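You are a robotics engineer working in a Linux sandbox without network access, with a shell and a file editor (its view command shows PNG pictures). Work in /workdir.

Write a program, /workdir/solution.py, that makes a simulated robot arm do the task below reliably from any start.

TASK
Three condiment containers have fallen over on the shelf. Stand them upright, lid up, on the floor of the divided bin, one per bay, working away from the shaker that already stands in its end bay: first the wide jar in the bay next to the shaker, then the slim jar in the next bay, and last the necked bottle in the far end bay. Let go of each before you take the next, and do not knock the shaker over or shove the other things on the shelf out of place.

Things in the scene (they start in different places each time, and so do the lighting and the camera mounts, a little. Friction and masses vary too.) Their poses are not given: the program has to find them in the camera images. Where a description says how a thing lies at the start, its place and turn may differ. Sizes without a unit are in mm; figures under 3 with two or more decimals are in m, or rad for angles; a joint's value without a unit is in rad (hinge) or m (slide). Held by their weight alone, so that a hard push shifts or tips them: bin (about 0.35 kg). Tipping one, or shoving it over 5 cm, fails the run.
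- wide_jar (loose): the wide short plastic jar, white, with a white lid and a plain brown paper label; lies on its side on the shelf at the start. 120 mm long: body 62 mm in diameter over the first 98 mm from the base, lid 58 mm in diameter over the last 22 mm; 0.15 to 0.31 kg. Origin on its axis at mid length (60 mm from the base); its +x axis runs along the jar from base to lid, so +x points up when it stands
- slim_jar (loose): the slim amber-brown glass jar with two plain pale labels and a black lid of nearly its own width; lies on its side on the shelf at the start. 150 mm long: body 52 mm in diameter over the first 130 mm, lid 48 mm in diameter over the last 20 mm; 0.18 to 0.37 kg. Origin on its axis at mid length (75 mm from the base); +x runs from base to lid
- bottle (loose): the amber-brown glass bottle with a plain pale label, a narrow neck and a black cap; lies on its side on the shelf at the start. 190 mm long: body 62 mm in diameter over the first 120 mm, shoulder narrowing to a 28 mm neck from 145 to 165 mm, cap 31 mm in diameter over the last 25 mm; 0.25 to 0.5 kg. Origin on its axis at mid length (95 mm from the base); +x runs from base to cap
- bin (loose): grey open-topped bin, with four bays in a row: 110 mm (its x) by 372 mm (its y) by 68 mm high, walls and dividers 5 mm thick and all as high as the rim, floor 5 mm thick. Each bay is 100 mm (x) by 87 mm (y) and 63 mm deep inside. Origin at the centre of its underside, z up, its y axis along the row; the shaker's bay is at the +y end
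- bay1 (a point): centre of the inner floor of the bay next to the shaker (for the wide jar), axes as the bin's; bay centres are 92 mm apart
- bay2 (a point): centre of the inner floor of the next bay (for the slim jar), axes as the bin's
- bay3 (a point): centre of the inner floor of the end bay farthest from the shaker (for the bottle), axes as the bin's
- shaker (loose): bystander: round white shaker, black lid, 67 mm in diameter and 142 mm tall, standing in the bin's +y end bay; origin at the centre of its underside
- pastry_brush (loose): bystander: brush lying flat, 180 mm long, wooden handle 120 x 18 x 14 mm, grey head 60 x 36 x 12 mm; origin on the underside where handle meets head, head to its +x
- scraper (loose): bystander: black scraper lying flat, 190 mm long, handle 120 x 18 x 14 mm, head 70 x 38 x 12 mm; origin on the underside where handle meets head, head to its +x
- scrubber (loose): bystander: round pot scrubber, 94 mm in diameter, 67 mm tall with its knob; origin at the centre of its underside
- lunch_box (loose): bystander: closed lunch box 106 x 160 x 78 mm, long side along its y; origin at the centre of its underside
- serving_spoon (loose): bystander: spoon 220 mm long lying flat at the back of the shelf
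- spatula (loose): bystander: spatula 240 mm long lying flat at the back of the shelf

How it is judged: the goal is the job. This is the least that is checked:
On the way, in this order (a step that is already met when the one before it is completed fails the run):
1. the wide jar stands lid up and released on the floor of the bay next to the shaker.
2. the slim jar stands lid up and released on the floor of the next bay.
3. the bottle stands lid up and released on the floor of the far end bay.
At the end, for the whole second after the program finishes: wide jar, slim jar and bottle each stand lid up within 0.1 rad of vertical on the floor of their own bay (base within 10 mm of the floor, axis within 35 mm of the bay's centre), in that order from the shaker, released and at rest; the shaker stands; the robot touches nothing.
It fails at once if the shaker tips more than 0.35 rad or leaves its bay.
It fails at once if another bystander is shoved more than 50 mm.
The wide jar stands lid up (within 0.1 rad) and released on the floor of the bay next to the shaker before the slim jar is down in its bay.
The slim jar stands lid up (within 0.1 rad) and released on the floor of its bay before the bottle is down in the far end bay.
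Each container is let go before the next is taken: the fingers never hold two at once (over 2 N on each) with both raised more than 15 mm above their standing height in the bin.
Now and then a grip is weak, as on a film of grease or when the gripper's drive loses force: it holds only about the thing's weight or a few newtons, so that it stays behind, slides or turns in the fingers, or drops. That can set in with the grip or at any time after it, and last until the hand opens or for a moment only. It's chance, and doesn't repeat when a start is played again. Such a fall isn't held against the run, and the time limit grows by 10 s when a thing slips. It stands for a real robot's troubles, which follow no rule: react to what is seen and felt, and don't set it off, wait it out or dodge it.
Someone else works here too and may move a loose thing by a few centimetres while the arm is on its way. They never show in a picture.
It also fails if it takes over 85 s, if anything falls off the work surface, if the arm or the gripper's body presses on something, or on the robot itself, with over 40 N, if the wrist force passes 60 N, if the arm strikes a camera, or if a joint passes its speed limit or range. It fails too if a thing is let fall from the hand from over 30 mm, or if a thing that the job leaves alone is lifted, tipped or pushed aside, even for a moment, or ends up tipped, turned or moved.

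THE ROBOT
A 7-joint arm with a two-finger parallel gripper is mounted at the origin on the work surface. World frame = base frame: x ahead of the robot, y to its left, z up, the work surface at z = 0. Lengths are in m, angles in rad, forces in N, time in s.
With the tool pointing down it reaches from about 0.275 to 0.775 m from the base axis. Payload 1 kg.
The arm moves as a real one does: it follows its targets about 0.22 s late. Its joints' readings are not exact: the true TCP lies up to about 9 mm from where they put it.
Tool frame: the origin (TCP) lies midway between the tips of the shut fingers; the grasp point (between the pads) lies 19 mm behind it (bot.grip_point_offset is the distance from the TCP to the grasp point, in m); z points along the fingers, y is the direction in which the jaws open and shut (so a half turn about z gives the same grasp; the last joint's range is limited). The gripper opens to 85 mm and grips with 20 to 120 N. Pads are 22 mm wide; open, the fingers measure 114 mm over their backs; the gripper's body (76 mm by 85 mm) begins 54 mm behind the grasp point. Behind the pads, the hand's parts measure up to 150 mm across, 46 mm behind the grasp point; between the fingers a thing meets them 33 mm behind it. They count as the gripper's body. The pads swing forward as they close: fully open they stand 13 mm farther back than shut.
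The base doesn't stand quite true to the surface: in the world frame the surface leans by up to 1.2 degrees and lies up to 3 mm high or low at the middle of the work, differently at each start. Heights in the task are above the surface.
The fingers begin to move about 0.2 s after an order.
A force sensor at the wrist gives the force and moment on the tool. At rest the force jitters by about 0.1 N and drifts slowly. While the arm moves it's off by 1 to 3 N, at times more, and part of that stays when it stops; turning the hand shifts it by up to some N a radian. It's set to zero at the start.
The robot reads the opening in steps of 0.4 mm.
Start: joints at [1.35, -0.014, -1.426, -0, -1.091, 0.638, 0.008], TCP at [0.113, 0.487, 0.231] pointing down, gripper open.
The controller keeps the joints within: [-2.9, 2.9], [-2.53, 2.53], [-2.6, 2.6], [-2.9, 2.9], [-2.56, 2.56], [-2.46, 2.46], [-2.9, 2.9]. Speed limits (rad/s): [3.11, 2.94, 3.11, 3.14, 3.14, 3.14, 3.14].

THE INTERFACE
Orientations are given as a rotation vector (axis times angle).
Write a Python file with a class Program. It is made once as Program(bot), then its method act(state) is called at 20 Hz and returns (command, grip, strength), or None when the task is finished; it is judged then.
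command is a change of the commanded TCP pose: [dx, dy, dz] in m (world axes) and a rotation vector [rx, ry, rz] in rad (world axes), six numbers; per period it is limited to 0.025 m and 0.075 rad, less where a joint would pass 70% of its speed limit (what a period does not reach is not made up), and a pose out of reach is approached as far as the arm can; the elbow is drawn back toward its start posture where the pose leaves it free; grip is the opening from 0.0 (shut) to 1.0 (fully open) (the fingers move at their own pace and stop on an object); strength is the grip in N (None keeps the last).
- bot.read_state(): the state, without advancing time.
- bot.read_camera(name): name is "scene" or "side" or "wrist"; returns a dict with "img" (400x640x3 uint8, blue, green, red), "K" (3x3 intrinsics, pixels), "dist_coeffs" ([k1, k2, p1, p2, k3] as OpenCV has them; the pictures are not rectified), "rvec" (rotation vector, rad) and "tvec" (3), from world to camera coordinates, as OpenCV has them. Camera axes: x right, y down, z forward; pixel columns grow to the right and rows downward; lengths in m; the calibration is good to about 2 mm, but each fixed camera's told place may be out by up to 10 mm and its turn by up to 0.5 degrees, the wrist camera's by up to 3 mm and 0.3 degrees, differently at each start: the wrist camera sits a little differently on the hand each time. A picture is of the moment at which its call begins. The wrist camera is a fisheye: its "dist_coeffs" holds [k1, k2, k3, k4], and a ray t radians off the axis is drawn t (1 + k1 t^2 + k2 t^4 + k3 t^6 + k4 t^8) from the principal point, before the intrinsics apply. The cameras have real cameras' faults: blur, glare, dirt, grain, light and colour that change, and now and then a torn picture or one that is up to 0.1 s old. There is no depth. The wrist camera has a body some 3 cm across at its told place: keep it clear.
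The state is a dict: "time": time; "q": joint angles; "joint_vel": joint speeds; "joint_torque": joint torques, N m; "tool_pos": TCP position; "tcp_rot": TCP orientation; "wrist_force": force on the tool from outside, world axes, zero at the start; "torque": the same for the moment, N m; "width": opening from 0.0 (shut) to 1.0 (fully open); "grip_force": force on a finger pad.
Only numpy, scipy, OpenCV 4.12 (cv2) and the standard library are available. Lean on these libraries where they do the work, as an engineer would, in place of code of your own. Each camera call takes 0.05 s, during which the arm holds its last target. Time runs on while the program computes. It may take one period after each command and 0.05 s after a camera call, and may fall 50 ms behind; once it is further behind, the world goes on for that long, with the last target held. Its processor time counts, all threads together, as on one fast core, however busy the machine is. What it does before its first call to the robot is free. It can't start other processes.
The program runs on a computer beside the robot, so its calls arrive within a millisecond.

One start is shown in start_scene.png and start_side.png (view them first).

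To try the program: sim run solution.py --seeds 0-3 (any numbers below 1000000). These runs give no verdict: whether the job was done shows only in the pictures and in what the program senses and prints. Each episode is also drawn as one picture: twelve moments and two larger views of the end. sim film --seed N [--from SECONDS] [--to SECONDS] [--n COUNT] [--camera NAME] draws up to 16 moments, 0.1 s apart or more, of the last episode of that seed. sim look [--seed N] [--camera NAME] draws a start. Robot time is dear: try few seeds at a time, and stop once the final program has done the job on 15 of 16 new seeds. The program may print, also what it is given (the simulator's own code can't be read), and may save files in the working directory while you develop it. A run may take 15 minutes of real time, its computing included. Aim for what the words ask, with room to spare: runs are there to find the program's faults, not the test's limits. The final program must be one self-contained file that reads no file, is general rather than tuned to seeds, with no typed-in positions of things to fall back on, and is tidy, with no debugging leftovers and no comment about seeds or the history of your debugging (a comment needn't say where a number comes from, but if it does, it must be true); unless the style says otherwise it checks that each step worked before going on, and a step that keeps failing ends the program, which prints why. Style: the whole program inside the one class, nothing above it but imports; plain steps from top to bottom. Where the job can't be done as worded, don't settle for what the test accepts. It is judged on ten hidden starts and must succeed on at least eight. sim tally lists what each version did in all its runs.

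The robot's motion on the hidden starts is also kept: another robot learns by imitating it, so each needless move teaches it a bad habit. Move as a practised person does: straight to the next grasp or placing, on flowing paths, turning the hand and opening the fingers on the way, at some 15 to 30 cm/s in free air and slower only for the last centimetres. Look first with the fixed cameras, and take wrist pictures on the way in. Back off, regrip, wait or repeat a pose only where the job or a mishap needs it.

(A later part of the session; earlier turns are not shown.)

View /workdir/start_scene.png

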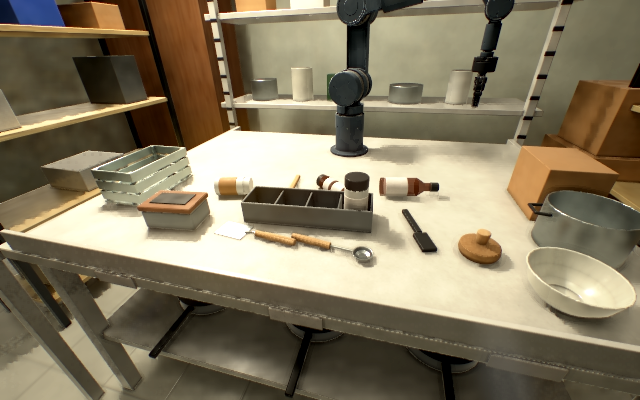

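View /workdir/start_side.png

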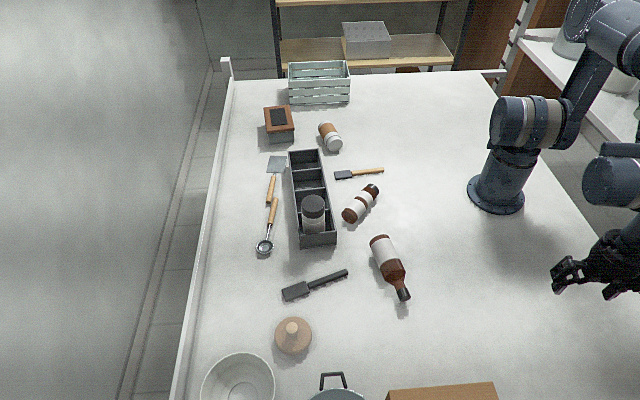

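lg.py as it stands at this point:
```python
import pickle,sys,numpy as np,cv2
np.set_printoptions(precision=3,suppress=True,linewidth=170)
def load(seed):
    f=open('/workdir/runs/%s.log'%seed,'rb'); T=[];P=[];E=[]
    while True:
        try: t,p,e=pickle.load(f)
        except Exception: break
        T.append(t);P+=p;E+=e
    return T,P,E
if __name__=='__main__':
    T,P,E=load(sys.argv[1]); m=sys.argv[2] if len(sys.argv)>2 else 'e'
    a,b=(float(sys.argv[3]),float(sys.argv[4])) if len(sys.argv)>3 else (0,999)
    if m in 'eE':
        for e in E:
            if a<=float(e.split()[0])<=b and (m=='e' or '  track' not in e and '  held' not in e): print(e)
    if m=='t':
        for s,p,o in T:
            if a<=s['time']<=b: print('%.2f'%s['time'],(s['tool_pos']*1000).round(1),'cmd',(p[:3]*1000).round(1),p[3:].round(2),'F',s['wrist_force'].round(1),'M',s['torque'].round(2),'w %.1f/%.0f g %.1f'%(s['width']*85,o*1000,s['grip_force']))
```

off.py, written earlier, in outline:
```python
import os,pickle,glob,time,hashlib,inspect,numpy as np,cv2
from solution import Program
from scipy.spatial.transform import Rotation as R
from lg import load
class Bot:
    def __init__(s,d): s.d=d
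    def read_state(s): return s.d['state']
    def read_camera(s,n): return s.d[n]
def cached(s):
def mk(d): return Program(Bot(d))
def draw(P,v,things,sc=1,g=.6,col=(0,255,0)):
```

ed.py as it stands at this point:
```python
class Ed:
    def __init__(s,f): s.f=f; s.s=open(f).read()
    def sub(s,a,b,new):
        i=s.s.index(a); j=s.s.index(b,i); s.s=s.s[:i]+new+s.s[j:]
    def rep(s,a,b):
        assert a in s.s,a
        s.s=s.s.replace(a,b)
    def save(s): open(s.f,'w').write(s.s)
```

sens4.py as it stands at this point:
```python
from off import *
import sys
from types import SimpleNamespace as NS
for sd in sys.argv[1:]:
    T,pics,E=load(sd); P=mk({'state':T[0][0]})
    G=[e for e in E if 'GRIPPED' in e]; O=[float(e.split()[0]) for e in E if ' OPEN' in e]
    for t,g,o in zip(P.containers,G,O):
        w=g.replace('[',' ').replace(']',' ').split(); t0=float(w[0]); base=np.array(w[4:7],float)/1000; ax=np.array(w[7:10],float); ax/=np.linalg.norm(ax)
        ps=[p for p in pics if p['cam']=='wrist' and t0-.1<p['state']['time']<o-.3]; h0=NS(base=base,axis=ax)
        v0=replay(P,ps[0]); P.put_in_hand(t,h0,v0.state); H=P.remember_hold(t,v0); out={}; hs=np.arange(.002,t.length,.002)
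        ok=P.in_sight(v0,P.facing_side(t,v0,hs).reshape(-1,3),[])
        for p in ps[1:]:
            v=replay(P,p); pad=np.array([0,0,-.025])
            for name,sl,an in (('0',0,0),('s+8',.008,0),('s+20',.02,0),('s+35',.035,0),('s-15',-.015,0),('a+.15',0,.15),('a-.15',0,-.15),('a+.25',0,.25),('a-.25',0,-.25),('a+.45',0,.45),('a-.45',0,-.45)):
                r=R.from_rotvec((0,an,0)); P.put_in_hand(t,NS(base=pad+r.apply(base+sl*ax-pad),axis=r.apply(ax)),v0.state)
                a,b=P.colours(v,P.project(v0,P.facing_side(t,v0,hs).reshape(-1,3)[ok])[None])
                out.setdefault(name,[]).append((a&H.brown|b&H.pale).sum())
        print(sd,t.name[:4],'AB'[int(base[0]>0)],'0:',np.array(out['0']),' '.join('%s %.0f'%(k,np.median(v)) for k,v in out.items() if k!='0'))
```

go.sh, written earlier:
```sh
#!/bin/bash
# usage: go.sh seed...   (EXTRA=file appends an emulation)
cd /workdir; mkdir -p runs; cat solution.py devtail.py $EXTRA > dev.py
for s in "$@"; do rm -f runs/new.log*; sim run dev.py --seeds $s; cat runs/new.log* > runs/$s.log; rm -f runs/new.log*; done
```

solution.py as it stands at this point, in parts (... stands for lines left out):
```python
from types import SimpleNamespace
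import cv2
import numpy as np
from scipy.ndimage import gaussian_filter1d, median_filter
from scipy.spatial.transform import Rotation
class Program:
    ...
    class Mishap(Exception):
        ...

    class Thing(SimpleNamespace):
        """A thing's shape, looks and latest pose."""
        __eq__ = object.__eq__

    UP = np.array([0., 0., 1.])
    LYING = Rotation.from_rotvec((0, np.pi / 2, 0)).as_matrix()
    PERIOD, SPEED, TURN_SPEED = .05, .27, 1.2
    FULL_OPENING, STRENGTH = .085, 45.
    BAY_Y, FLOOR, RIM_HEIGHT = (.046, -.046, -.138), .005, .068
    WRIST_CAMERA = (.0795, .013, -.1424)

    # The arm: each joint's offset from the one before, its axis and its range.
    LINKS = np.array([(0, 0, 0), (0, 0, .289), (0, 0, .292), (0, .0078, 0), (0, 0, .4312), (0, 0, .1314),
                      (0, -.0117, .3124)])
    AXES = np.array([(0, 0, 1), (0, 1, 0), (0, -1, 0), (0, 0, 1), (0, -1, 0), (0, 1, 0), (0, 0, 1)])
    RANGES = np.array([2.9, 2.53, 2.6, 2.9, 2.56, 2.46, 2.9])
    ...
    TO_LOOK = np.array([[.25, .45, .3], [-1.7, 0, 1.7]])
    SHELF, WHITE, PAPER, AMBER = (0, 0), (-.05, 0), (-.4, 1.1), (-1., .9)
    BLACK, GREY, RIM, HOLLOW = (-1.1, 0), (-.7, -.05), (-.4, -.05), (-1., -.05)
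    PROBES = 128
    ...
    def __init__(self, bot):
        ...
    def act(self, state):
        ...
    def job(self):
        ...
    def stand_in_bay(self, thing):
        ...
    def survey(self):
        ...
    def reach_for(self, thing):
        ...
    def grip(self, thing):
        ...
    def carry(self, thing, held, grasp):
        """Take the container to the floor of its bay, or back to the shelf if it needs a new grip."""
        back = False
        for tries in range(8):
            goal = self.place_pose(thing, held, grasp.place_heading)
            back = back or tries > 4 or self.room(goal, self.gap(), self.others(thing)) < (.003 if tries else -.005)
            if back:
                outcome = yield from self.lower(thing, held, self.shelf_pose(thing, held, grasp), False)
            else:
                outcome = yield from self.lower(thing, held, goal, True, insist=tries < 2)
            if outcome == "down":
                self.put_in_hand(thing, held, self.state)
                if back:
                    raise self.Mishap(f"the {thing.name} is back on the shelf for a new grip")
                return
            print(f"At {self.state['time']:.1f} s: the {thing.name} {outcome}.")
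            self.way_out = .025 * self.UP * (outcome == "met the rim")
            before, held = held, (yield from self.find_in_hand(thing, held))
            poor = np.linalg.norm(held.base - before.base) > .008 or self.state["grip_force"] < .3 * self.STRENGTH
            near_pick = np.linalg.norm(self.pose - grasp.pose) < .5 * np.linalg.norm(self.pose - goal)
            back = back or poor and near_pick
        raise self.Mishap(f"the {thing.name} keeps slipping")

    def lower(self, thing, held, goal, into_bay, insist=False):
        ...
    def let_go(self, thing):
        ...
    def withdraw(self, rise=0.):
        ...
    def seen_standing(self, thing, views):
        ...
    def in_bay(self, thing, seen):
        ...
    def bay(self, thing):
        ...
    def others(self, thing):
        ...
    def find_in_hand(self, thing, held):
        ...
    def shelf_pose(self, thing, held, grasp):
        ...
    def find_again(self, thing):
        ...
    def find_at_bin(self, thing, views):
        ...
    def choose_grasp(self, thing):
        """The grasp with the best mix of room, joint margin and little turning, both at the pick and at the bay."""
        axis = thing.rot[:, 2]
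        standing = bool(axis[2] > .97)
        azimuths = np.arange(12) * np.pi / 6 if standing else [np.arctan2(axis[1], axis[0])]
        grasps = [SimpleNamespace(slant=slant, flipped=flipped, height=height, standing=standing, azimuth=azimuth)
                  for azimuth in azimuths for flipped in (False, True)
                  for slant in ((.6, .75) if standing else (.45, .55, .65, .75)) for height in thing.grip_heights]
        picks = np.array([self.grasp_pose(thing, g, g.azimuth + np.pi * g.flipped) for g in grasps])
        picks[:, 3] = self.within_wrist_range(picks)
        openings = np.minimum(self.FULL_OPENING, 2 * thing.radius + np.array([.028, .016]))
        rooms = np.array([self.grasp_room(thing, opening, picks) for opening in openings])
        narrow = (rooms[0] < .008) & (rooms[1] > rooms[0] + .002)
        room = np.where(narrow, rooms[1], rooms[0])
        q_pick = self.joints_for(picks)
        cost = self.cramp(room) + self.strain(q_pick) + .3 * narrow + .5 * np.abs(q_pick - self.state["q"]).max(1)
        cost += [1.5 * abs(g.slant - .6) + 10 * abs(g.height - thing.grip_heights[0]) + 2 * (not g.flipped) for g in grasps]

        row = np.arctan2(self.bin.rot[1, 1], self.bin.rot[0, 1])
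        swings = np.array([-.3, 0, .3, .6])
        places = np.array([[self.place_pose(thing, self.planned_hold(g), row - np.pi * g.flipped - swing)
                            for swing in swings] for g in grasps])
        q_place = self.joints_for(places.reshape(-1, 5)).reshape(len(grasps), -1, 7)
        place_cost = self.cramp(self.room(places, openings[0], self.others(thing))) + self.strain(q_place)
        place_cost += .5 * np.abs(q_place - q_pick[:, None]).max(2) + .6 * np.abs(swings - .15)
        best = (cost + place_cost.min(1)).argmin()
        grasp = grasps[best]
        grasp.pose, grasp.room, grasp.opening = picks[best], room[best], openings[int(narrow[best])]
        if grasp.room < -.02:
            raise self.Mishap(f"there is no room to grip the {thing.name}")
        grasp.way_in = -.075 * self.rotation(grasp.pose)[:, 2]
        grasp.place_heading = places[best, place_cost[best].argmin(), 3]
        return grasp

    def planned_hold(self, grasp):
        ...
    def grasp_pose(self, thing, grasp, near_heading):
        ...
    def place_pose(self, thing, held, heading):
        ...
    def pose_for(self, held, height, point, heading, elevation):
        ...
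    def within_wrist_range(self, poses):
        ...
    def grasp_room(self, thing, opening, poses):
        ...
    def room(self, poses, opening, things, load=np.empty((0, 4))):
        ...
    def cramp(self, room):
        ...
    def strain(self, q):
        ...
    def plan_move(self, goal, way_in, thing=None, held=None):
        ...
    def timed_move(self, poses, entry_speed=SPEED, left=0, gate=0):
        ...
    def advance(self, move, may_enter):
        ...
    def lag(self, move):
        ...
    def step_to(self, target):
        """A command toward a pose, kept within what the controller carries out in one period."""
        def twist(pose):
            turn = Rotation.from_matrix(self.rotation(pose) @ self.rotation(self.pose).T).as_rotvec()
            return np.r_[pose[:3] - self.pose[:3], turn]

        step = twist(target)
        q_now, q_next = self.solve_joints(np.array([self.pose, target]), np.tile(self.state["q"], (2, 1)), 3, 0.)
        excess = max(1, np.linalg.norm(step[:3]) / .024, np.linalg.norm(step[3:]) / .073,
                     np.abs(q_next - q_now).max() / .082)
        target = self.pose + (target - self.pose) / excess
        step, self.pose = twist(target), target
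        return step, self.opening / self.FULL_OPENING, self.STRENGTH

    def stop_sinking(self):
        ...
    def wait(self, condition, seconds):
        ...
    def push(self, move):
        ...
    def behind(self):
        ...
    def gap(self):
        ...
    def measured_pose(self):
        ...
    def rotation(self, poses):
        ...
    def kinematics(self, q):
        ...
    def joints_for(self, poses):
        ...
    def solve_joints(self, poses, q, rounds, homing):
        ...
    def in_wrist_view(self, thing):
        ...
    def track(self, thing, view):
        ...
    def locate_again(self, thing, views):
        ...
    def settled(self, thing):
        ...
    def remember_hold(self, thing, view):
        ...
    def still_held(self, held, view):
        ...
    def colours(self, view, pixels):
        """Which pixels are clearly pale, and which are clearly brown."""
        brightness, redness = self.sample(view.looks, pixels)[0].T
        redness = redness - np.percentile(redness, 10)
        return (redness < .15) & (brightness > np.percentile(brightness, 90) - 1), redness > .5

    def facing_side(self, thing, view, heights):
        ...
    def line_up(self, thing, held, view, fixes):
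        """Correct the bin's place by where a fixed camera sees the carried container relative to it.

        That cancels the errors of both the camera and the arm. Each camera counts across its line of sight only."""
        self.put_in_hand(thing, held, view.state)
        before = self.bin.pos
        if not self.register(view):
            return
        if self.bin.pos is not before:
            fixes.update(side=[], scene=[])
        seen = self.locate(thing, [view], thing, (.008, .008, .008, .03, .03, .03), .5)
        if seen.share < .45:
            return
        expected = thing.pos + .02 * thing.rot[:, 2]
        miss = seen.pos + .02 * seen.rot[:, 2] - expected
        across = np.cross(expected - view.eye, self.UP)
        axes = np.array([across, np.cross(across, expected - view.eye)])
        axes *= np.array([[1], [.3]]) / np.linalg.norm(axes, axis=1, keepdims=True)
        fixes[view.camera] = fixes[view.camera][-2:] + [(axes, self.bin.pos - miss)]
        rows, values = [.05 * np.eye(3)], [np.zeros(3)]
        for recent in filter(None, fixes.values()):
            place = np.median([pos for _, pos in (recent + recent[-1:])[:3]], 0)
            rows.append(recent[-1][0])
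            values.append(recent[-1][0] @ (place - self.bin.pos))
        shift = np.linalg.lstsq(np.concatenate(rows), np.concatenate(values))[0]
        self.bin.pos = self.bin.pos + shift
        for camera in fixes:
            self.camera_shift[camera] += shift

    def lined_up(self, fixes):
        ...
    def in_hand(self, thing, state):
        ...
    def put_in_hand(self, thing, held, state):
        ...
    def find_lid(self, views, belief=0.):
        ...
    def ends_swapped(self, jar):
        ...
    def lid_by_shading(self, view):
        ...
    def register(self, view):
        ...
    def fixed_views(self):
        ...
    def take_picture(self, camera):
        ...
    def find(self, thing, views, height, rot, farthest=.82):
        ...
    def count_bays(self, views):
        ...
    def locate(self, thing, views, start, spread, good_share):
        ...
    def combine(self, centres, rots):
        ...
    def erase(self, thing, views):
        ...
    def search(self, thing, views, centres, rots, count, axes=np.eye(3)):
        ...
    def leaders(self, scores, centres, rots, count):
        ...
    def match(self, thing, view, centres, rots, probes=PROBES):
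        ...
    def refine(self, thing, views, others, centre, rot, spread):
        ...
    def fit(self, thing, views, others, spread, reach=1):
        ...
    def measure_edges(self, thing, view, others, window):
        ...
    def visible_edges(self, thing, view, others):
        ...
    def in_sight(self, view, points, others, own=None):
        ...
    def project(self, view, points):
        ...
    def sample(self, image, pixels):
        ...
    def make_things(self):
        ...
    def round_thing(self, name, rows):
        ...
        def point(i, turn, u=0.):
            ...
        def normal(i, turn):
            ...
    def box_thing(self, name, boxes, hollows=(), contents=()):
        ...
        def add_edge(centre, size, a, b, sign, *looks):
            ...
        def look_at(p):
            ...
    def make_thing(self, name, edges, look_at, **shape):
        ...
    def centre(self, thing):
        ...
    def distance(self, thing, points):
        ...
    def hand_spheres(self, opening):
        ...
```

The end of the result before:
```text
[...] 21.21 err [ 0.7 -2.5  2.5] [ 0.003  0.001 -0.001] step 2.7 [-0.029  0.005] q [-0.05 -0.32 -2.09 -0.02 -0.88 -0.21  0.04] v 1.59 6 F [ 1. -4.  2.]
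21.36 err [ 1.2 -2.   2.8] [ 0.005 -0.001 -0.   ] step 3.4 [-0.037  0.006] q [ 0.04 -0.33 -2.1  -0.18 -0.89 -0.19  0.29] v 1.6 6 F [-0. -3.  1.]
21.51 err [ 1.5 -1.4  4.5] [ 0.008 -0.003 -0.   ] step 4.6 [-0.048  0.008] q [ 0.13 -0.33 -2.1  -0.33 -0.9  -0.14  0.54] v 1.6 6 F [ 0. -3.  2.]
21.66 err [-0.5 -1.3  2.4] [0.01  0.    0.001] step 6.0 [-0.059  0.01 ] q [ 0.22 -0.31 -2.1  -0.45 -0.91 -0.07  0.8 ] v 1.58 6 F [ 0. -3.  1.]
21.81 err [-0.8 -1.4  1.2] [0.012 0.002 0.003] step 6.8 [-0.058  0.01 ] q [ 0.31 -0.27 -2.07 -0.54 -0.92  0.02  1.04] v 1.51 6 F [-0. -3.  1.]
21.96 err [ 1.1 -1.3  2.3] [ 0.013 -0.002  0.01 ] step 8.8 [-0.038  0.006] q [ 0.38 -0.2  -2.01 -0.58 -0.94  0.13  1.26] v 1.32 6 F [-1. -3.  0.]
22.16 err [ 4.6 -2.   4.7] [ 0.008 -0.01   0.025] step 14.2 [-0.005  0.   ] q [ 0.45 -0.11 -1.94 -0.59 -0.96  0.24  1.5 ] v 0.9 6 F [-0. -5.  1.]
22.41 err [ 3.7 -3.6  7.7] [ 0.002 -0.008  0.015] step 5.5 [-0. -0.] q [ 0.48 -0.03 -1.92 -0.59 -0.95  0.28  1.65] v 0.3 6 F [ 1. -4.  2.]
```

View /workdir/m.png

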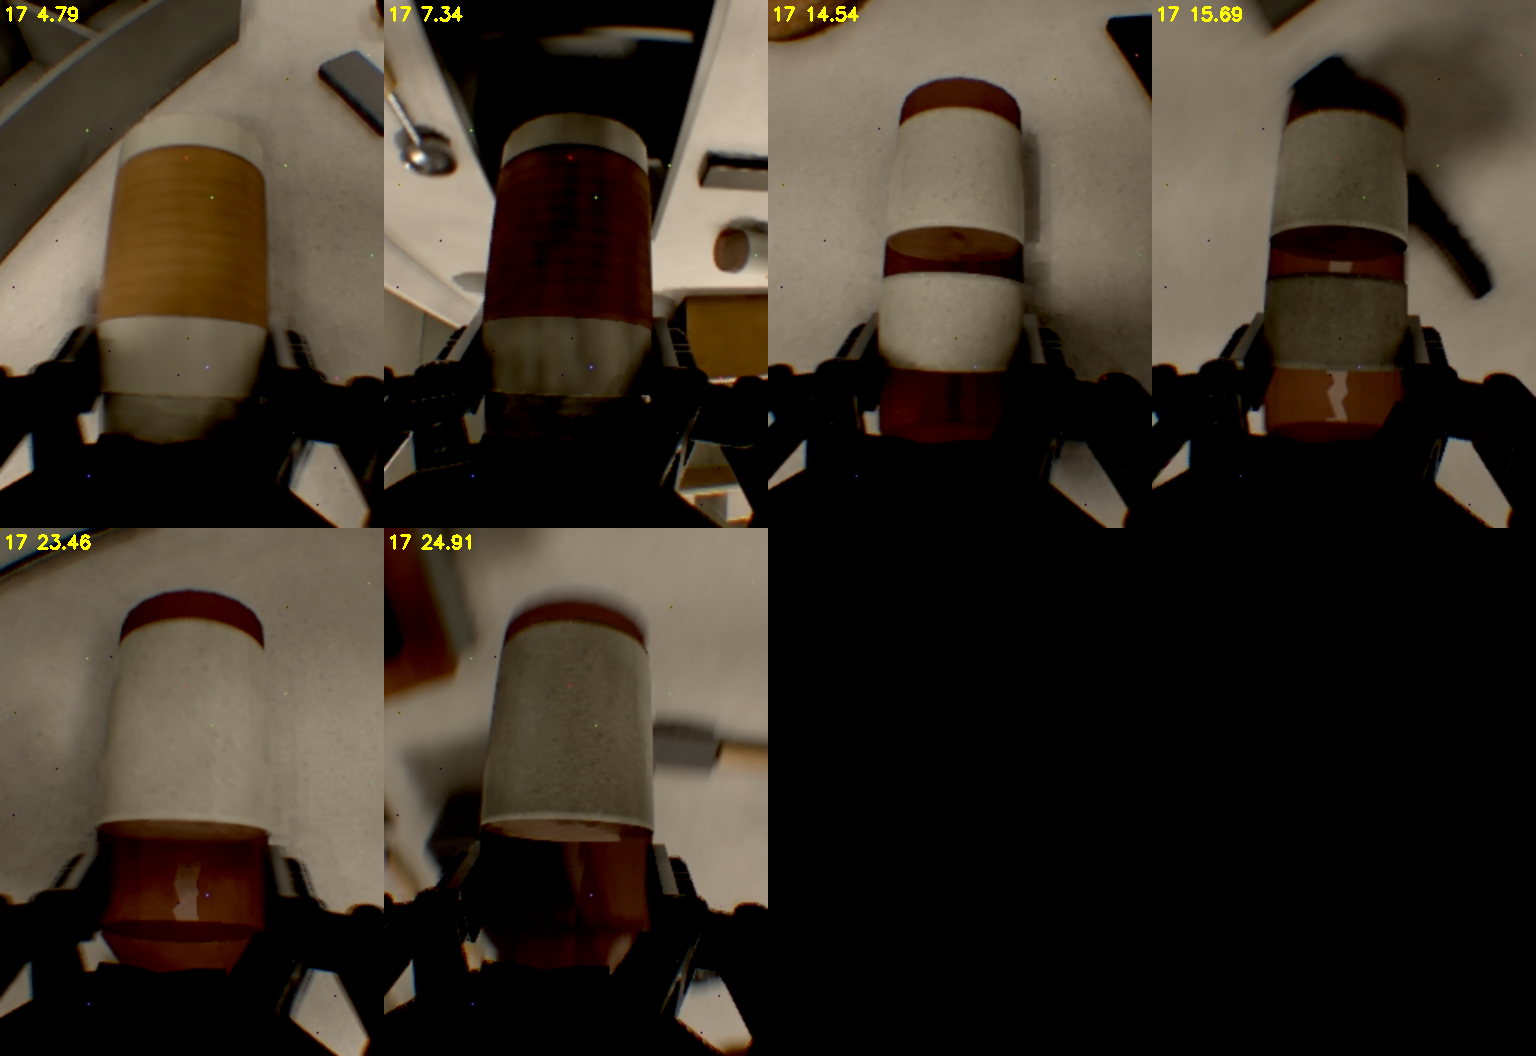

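```bash
cd /workdir && export OMP_NUM_THREADS=1 OPENBLAS_NUM_THREADS=1 && python lg.py 16 t 26.1 27.1; python - <<'E'
from off import *
T,pics,E=load('15'); P=mk({'state':T[0][0]}); ims=[]
for p in [p for p in pics if p['cam']=='side' and 25<p['state']['time']<26.5]:
    v=replay(P,p); f=[x for x in p['fits'] if x[0]=='bottle'][0]; P.bottle.pos,P.bottle.rot=f[1:3]
    u=P.project(v,P.centre(P.bottle)).astype(int)*5
    ims+=[draw(P,v,t,5)[u[1]-350:u[1]+350,u[0]-160:u[0]+160] for t in ([],P.things)]
cv2.imwrite('m.png',np.hstack(ims))
E
```

View /workdir/m.png

```text
26.11 [ 442.6 -366.1   21.2] cmd [ 442.1 -366.6   20.3] [-2.06 -0.56] F [-0.   5.9 -1.6] M [ 0.58 -0.2  -0.13] w 66.0/0 g 0.0
26.16 [ 442.7 -366.2   21.3] cmd [ 442.1 -366.6   20.8] [-2.06 -0.56] F [-4.7  5.3  9.7] M [-0.26  0.85 -0.52] w 59.6/0 g 47.6
26.26 [ 442.7 -366.7   21.4] cmd [ 442.1 -366.6   22.1] [-2.06 -0.56] F [-0.1  6.6  4.3] M [ 0.24  0.14 -0.24] w 59.6/0 g 47.3
26.31 [ 442.7 -366.7   21.4] cmd [ 442.1 -366.5   24.9] [-2.06 -0.56] F [-0.5  6.8  4.1] M [ 0.28  0.14 -0.23] w 59.6/0 g 47.3
26.36 [ 442.8 -366.7   21.4] cmd [ 442.2 -366.4   29.6] [-2.06 -0.56] F [-1.1  6.3 -0.2] M [ 0.46  0.05 -0.24] w 59.6/0 g 48.1
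26.41 [ 442.9 -366.7   21.3] cmd [ 442.6 -365.9   36.2] [-2.06 -0.56] F [ 0.2  6.3 -3.5] M [ 0.69 -0.3  -0.11] w 60.0/0 g 25.6
26.46 [ 442.4 -366.6   21.3] cmd [ 443.8 -364.6   44.5] [-2.06 -0.55] F [ 0.8  6.2 -2.4] M [ 0.6  -0.32 -0.06] w 60.4/0 g 14.6
26.51 [ 441.  -366.5   21.5] cmd [ 443.8 -364.6   44.5] [-2.06 -0.55] F [ 0.1  6.1 -3.3] M [ 0.67 -0.28 -0.08] w 60.4/0 g 13.0
26.56 [ 439.8 -366.3   23. ] cmd [ 443.8 -364.6   44.5] [-2.06 -0.55] F [ 0.   6.4 -3.9] M [ 0.65 -0.22 -0.14] w 60.4/0 g 12.6
26.61 [ 439.3 -365.4   26.2] cmd [ 443.8 -364.6   44.5] [-2.06 -0.55] F [-0.7  6.8 -5.2] M [ 0.85 -0.31 -0.15] w 59.2/0 g 54.9
26.66 [ 439.8 -364.7   30.7] cmd [ 443.8 -364.6   44.5] [-2.06 -0.55] F [-0.3  7.6 -4.7] M [ 0.87 -0.31 -0.17] w 59.2/0 g 54.9
26.71 [ 441.4 -364.7   35.5] cmd [ 443.8 -364.6   44.5] [-2.06 -0.55] F [ 0.1  5.8 -4. ] M [ 0.83 -0.33 -0.14] w 59.2/0 g 54.9
26.76 [ 443.  -365.    39.4] cmd [ 443.8 -364.6   44.5] [-2.06 -0.55] F [ 0.7  6.  -3.3] M [ 0.79 -0.35 -0.1 ] w 59.2/0 g 54.9
26.96 [ 443.8 -364.5   44. ] cmd [ 444.1 -364.2   44.9] [-2.06 -0.55] F [ 0.2  6.  -3.9] M [ 0.84 -0.35 -0.13] w 59.2/0 g 54.9
27.06 [ 443.4 -364.3   43.9] cmd [ 444.9 -363.3   45.7] [-2.06 -0.54] F [ 0.3  6.  -4.1] M [ 0.84 -0.35 -0.13] w 59.2/0 g 54.9
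```

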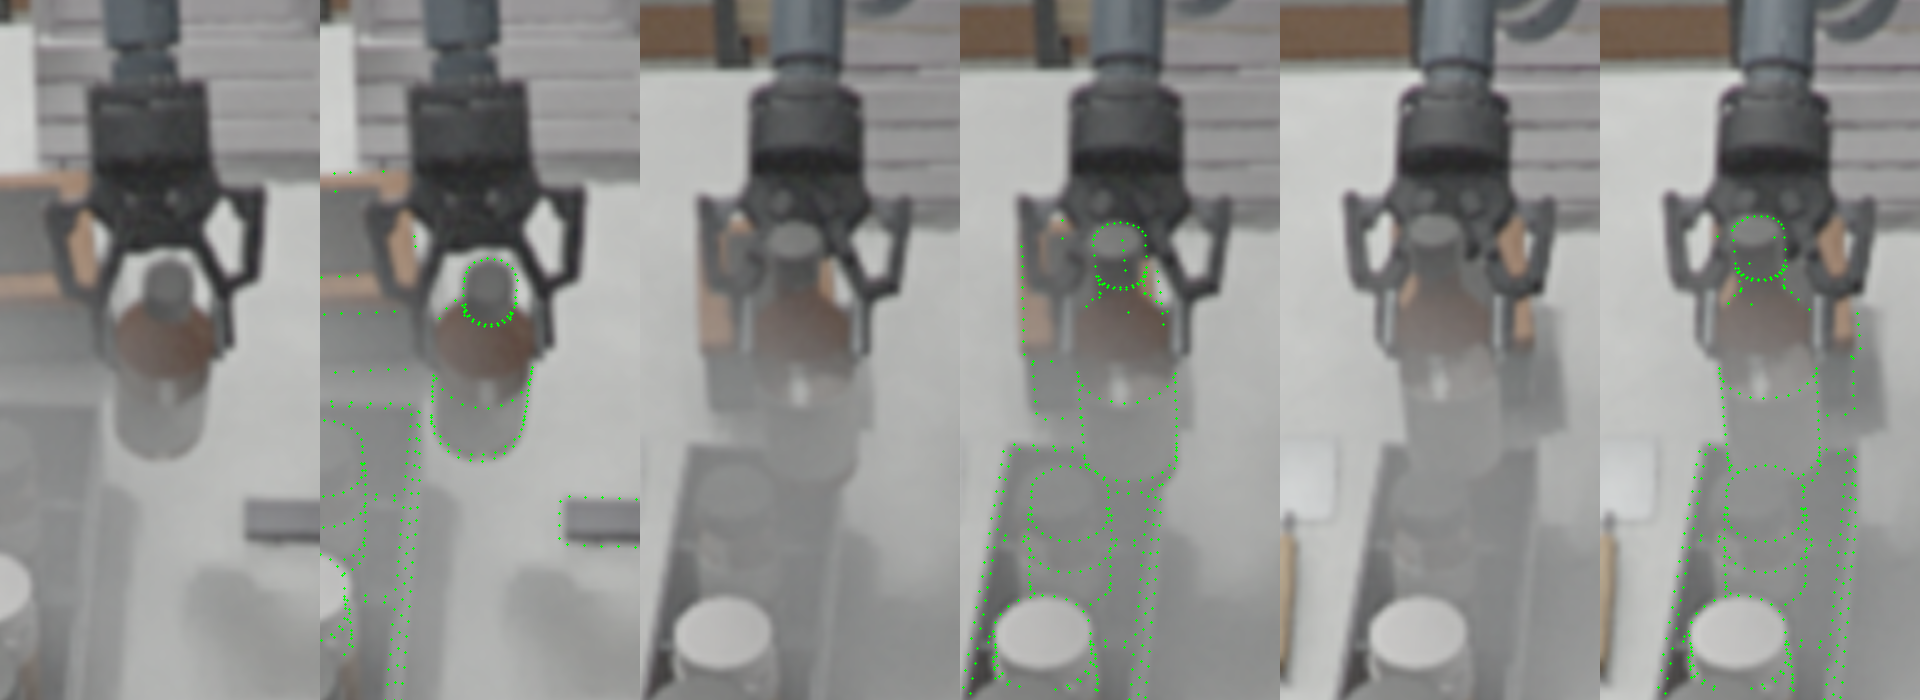

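```bash
cd /workdir && export OMP_NUM_THREADS=1 OPENBLAS_NUM_THREADS=1 && cat > e8.py <<'E'
from ed import Ed
e=Ed('solution.py')
e.rep('''        redness = redness - np.percentile(redness, 10)
        return (redness < .15) & (brightness > np.percentile(brightness, 90) - 1), redness > .5
''','''        lit = brightness > np.percentile(brightness, 90) - .8
        redness = redness - np.percentile(redness[lit], 15)
        return lit & (redness < .15), redness > .5
''')
e.sub('''        seen = self.locate(thing, [view], thing, (.008, .008, .008, .03, .03, .03), .5)''','''        across = np.cross(expected''','''        seen = self.locate(thing, [view], thing, (.008, .008, .008, .03, .03, .03), .38)
        expected = thing.pos + .02 * thing.rot[:, 2]
        miss = seen.pos + .02 * seen.rot[:, 2] - expected
        if seen.share < (.33 if np.linalg.norm(miss) < .008 else .48):
            return
''')
e.rep('''        back = False
        for tries''','''        back, outcome = False, None
        for tries''')
e.rep('insist=tries < 2)','outcome != "is not seen over its bay")')
e.rep('PERIOD, SPEED, TURN_SPEED = .05, .27, 1.2','PERIOD, SPEED, TURN_SPEED = .05, .27, 1.4')
e.rep('.max() / .082)','.max() / .09)')
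e.save()
E
python e8.py; python sens4.py 3 4 5 9 11 12 15 16 17 18 | cut -c1-170
cat > tpl2.py <<'E'
from off import *
import sys,re
src=open('solution.py').read()
Ps=[]
for f in sorted(glob.glob('data/s_*')):
    P=mk(pickle.load(open(f,'rb'))); P.survey(); Ps.append(P)
import copy
for pen in (2,1.2,.6,0):
    ns={}; exec(src.replace('2 * (not g.flipped)','%s * (not g.flipped)'%pen),ns); Program.choose_grasp=ns['Program'].choose_grasp
    tot=[];nA=0;mx=[]
    for P0 in Ps:
        P=copy.copy(P0); keep=[(t.pos,t.rot) for t in P.containers]; T=0
        for t in P.containers:
            g=P.choose_grasp(t); m=P.plan_move(g.pose,g.way_in); P.pose=g.pose; P.way_out=.035*P.UP; h=P.planned_hold(g); goal=P.place_pose(t,h,g.place_heading); m2=P.plan_move(goal,.09*P.UP,t,h)
            T+=m.clock[-1]+m2.clock[-1]; nA+=not g.flipped
            t.pos,t.rot=P.bay(t),np.eye(3); P.pose=goal; P.way_out=-.06*P.rotation(goal)[:,2]; P.state=dict(P.state,q=P.joints_for(goal[None])[0])
        for t,k in zip(P.containers,keep): t.pos,t.rot=k
        tot.append(T)
    print(pen,np.mean(tot),np.max(tot),nA)
E
python tpl2.py
```

```text
3 wide B 0: [ 0  0  3 10  2  0  1  2  1] s+8 69 s+20 117 s+35 154 s-15 135 a+.15 23 a-.15 37 a+.25 48 a-.25 65 a+.45 90 a-.45 78
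3 slim B 0: [0 0 1 3] s+8 102 s+20 230 s+35 217 s-15 266 a+.15 50 a-.15 41 a+.25 78 a-.25 70 a+.45 122 a-.45 98
3 bott B 0: [ 0  0 13] s+8 54 s+20 129 s+35 188 s-15 147 a+.15 53 a-.15 44 a+.25 71 a-.25 50 a+.45 88 a-.45 52
4 wide A 0: [0 0 0 0 0 0 5] s+8 13 s+20 50 s+35 49 s-15 34 a+.15 73 a-.15 9 a+.25 54 a-.25 11 a+.45 92 a-.45 16
4 slim B 0: [0 1 1 1 2 1 0] s+8 106 s+20 232 s+35 205 s-15 255 a+.15 36 a-.15 41 a+.25 63 a-.25 62 a+.45 104 a-.45 94
4 bott B 0: [0 6 0 0] s+8 52 s+20 124 s+35 190 s-15 146 a+.15 54 a-.15 44 a+.25 68 a-.25 49 a+.45 82 a-.45 51
5 wide B 0: [0 1 6 2 0] s+8 60 s+20 118 s+35 128 s-15 118 a+.15 32 a-.15 34 a+.25 54 a-.25 55 a+.45 86 a-.45 72
5 slim A 0: [0 0 0] s+8 6 s+20 42 s+35 45 s-15 36 a+.15 30 a-.15 0 a+.25 70 a-.25 2 a+.45 179 a-.45 6
5 bott A 0: [ 0  0  0  0  0  1 19] s+8 7 s+20 34 s+35 30 s-15 22 a+.15 30 a-.15 12 a+.25 17 a-.25 19 a+.45 93 a-.45 21
9 wide B 0: [0 0 0 0 6] s+8 59 s+20 126 s+35 175 s-15 116 a+.15 20 a-.15 35 a+.25 50 a-.25 65 a+.45 90 a-.45 82
9 slim B 0: [ 0  0  0  0  1  0 34 15] s+8 103 s+20 236 s+35 210 s-15 235 a+.15 43 a-.15 42 a+.25 68 a-.25 70 a+.45 109 a-.45 97
9 bott B 0: [14  6  8 13 19 16  6] s+8 40 s+20 140 s+35 206 s-15 162 a+.15 65 a-.15 22 a+.25 73 a-.25 64 a+.45 77 a-.45 78
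11 wide B 0: [0 0 2 0 1 0 0 0 1 0] s+8 56 s+20 130 s+35 169 s-15 127 a+.15 20 a-.15 23 a+.25 50 a-.25 55 a+.45 94 a-.45 82
11 slim B 0: [0 0 0 1 0] s+8 97 s+20 227 s+35 216 s-15 227 a+.15 37 a-.15 34 a+.25 62 a-.25 61 a+.45 100 a-.45 89
11 bott A 0: [ 0 11 17 36 29 20 12] s+8 24 s+20 35 s+35 35 s-15 69 a+.15 97 a-.15 28 a+.25 177 a-.25 33 a+.45 179 a-.45 39
12 wide B 0: [0 0 0 1 2 2 0] s+8 64 s+20 117 s+35 137 s-15 104 a+.15 32 a-.15 39 a+.25 55 a-.25 61 a+.45 94 a-.45 72
12 slim B 0: [0 0 0 0 0 0] s+8 88 s+20 193 s+35 174 s-15 178 a+.15 19 a-.15 30 a+.25 37 a-.25 52 a+.45 70 a-.45 82
12 bott B 0: [0 0 0 0 0 0 1] s+8 34 s+20 95 s+35 117 s-15 72 a+.15 22 a-.15 18 a+.25 37 a-.25 33 a+.45 47 a-.45 45
15 wide B 0: [0 0 0 0 0 0 0 0 0 0] s+8 57 s+20 122 s+35 156 s-15 111 a+.15 20 a-.15 34 a+.25 44 a-.25 68 a+.45 76 a-.45 88
15 slim A 0: [0 0 0 8 7 7 6] s+8 35 s+20 93 s+35 122 s-15 30 a+.15 106 a-.15 20 a+.25 195 a-.25 28 a+.45 281 a-.45 47
15 bott B 0: [0 0 0 0 6 7 6 7 7 7] s+8 25 s+20 75 s+35 130 s-15 115 a+.15 26 a-.15 24 a+.25 30 a-.25 29 a+.45 36 a-.45 33
16 wide B 0: [0 0 0 0 0 0 0 0 0] s+8 60 s+20 132 s+35 169 s-15 124 a+.15 24 a-.15 23 a+.25 47 a-.25 52 a+.45 94 a-.45 79
16 slim B 0: [0 0 0 0 0 0 0 0 0 1] s+8 110 s+20 239 s+35 222 s-15 254 a+.15 50 a-.15 43 a+.25 89 a-.25 76 a+.45 134 a-.45 110
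16 bott B 0: [ 0  7 11 16  3] s+8 48 s+20 126 s+35 186 s-15 136 a+.15 62 a-.15 31 a+.25 74 a-.25 58 a+.45 90 a-.45 66
17 wide B 0: [  0   0   0   2 118   9  52   9] s+8 61 s+20 108 s+35 118 s-15 85 a+.15 35 a-.15 50 a+.25 51 a-.25 98 a+.45 76 a-.45 102
17 slim B 0: [ 0  0  6 12 10 13 12  9 15] s+8 38 s+20 137 s+35 143 s-15 127 a+.15 53 a-.15 34 a+.25 80 a-.25 57 a+.45 108 a-.45 70
17 bott B 0: [ 0  0  5 12 12  0  0] s+8 42 s+20 93 s+35 127 s-15 129 a+.15 66 a-.15 35 a+.25 88 a-.25 68 a+.45 109 a-.45 79
18 wide B 0: [ 0  0  3  3 10  6  1  5  7] s+8 58 s+20 110 s+35 130 s-15 115 a+.15 24 a-.15 27 a+.25 39 a-.25 50 a+.45 77 a-.45 72
18 slim B 0: [0 0 0 1 0] s+8 77 s+20 160 s+35 138 s-15 181 a+.15 47 a-.15 31 a+.25 77 a-.25 60 a+.45 112 a-.45 78
18 bott B 0: [0 0 0 0 0] s+8 53 s+20 131 s+35 196 s-15 161 a+.15 55 a-.15 43 a+.25 82 a-.25 66 a+.45 100 a-.45 71
2 21.06 24.750000000000004 4
1.2 20.795 24.750000000000004 11
0.6 20.51833333333333 23.35 23
0 20.543333333333337 23.5 37
```

```bash
cd /workdir && export OMP_NUM_THREADS=1 OPENBLAS_NUM_THREADS=1 && cat > e9.py <<'E'
from ed import Ed
e=Ed('solution.py')
e.rep('''        lit = brightness > np.percentile(brightness, 90) - .8
''','''        bright, black = np.percentile(brightness, 90), view.looks[::8, ::8, 0].min()
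        lit = brightness >= max(bright - .8, .6 * bright + .4 * black)
''')
e.save()
E
python e9.py; python sens4.py 11 12 15 17 | cut -c1-170; ./go.sh 19 20 21 22
```

```text
11 wide B 0: [0 0 2 0 1 0 0 0 1 0] s+8 56 s+20 128 s+35 168 s-15 127 a+.15 20 a-.15 24 a+.25 50 a-.25 55 a+.45 94 a-.45 82
11 slim B 0: [0 0 0 1 0] s+8 97 s+20 227 s+35 216 s-15 227 a+.15 37 a-.15 34 a+.25 62 a-.25 61 a+.45 100 a-.45 89
11 bott A 0: [ 0 11 25 36 27 26 22] s+8 21 s+20 28 s+35 34 s-15 60 a+.15 121 a-.15 23 a+.25 179 a-.25 29 a+.45 181 a-.45 33
12 wide B 0: [0 0 0 1 2 2 0] s+8 64 s+20 117 s+35 137 s-15 104 a+.15 32 a-.15 39 a+.25 55 a-.25 61 a+.45 94 a-.45 72
12 slim B 0: [0 0 0 0 0 0] s+8 88 s+20 193 s+35 174 s-15 178 a+.15 19 a-.15 30 a+.25 37 a-.25 52 a+.45 70 a-.45 82
12 bott B 0: [0 0 0 0 0 0 1] s+8 34 s+20 95 s+35 117 s-15 72 a+.15 22 a-.15 18 a+.25 37 a-.25 33 a+.45 47 a-.45 45
15 wide B 0: [0 0 0 0 0 0 0 0 0 0] s+8 57 s+20 122 s+35 155 s-15 111 a+.15 20 a-.15 34 a+.25 44 a-.25 67 a+.45 76 a-.45 88
15 slim A 0: [0 0 0 0 5 6 5] s+8 19 s+20 86 s+35 108 s-15 27 a+.15 100 a-.15 10 a+.25 195 a-.25 19 a+.45 281 a-.45 35
15 bott B 0: [0 0 0 0 6 7 6 7 7 7] s+8 25 s+20 75 s+35 130 s-15 115 a+.15 26 a-.15 24 a+.25 30 a-.25 29 a+.45 36 a-.45 33
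17 wide B 0: [ 0  0  0  2 14  2  2  8] s+8 40 s+20 83 s+35 82 s-15 65 a+.15 27 a-.15 17 a+.25 43 a-.25 38 a+.45 74 a-.45 61
17 slim B 0: [ 0  0  6 12  8 13 10 10 15] s+8 36 s+20 137 s+35 140 s-15 120 a+.15 53 a-.15 33 a+.25 73 a-.25 56 a+.45 108 a-.45 69
17 bott B 0: [ 0  0  5 11 12  0  0] s+8 40 s+20 93 s+35 127 s-15 130 a+.15 65 a-.15 35 a+.25 88 a-.25 68 a+.45 109 a-.45 79
seed 19: ran (30.12 s, 0.62 s of it while the program computed)
  peaks (forces smoothed over 0.04 s; joint_speed as a share of its limit): {'wrist_N': 21.59, 'joint_speed': 0.48}
  printed:
    All three stand in their bays.
seed 19 drawn, picture: /workdir/pics/film_55_19.png
1 run
seed 20: ran (31.12 s, 0.33 s of it while the program computed)
  peaks (forces smoothed over 0.04 s; joint_speed as a share of its limit): {'wrist_N': 21.85, 'joint_speed': 0.51}; upsets: ['wide_jar was moved 26 mm at 3.3 s']
  printed:
    All three stand in their bays.
seed 20 drawn, picture: /workdir/pics/film_56_20.png
1 run
seed 21: ran (33.57 s, 0.72 s of it while the program computed)
  peaks (forces smoothed over 0.04 s; joint_speed as a share of its limit): {'wrist_N': 19.62, 'joint_speed': 0.51}
  printed:
    All three stand in their bays.
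seed 21 drawn, picture: /workdir/pics/film_57_21.png
1 run
seed 22: ran (30.17 s, 0.88 s of it while the program computed)
  peaks (forces smoothed over 0.04 s; joint_speed as a share of its limit): {'wrist_N': 19.42, 'joint_speed': 0.53}
  printed:
    All three stand in their bays.
seed 22 drawn, picture: /workdir/pics/film_58_22.png
1 run
```

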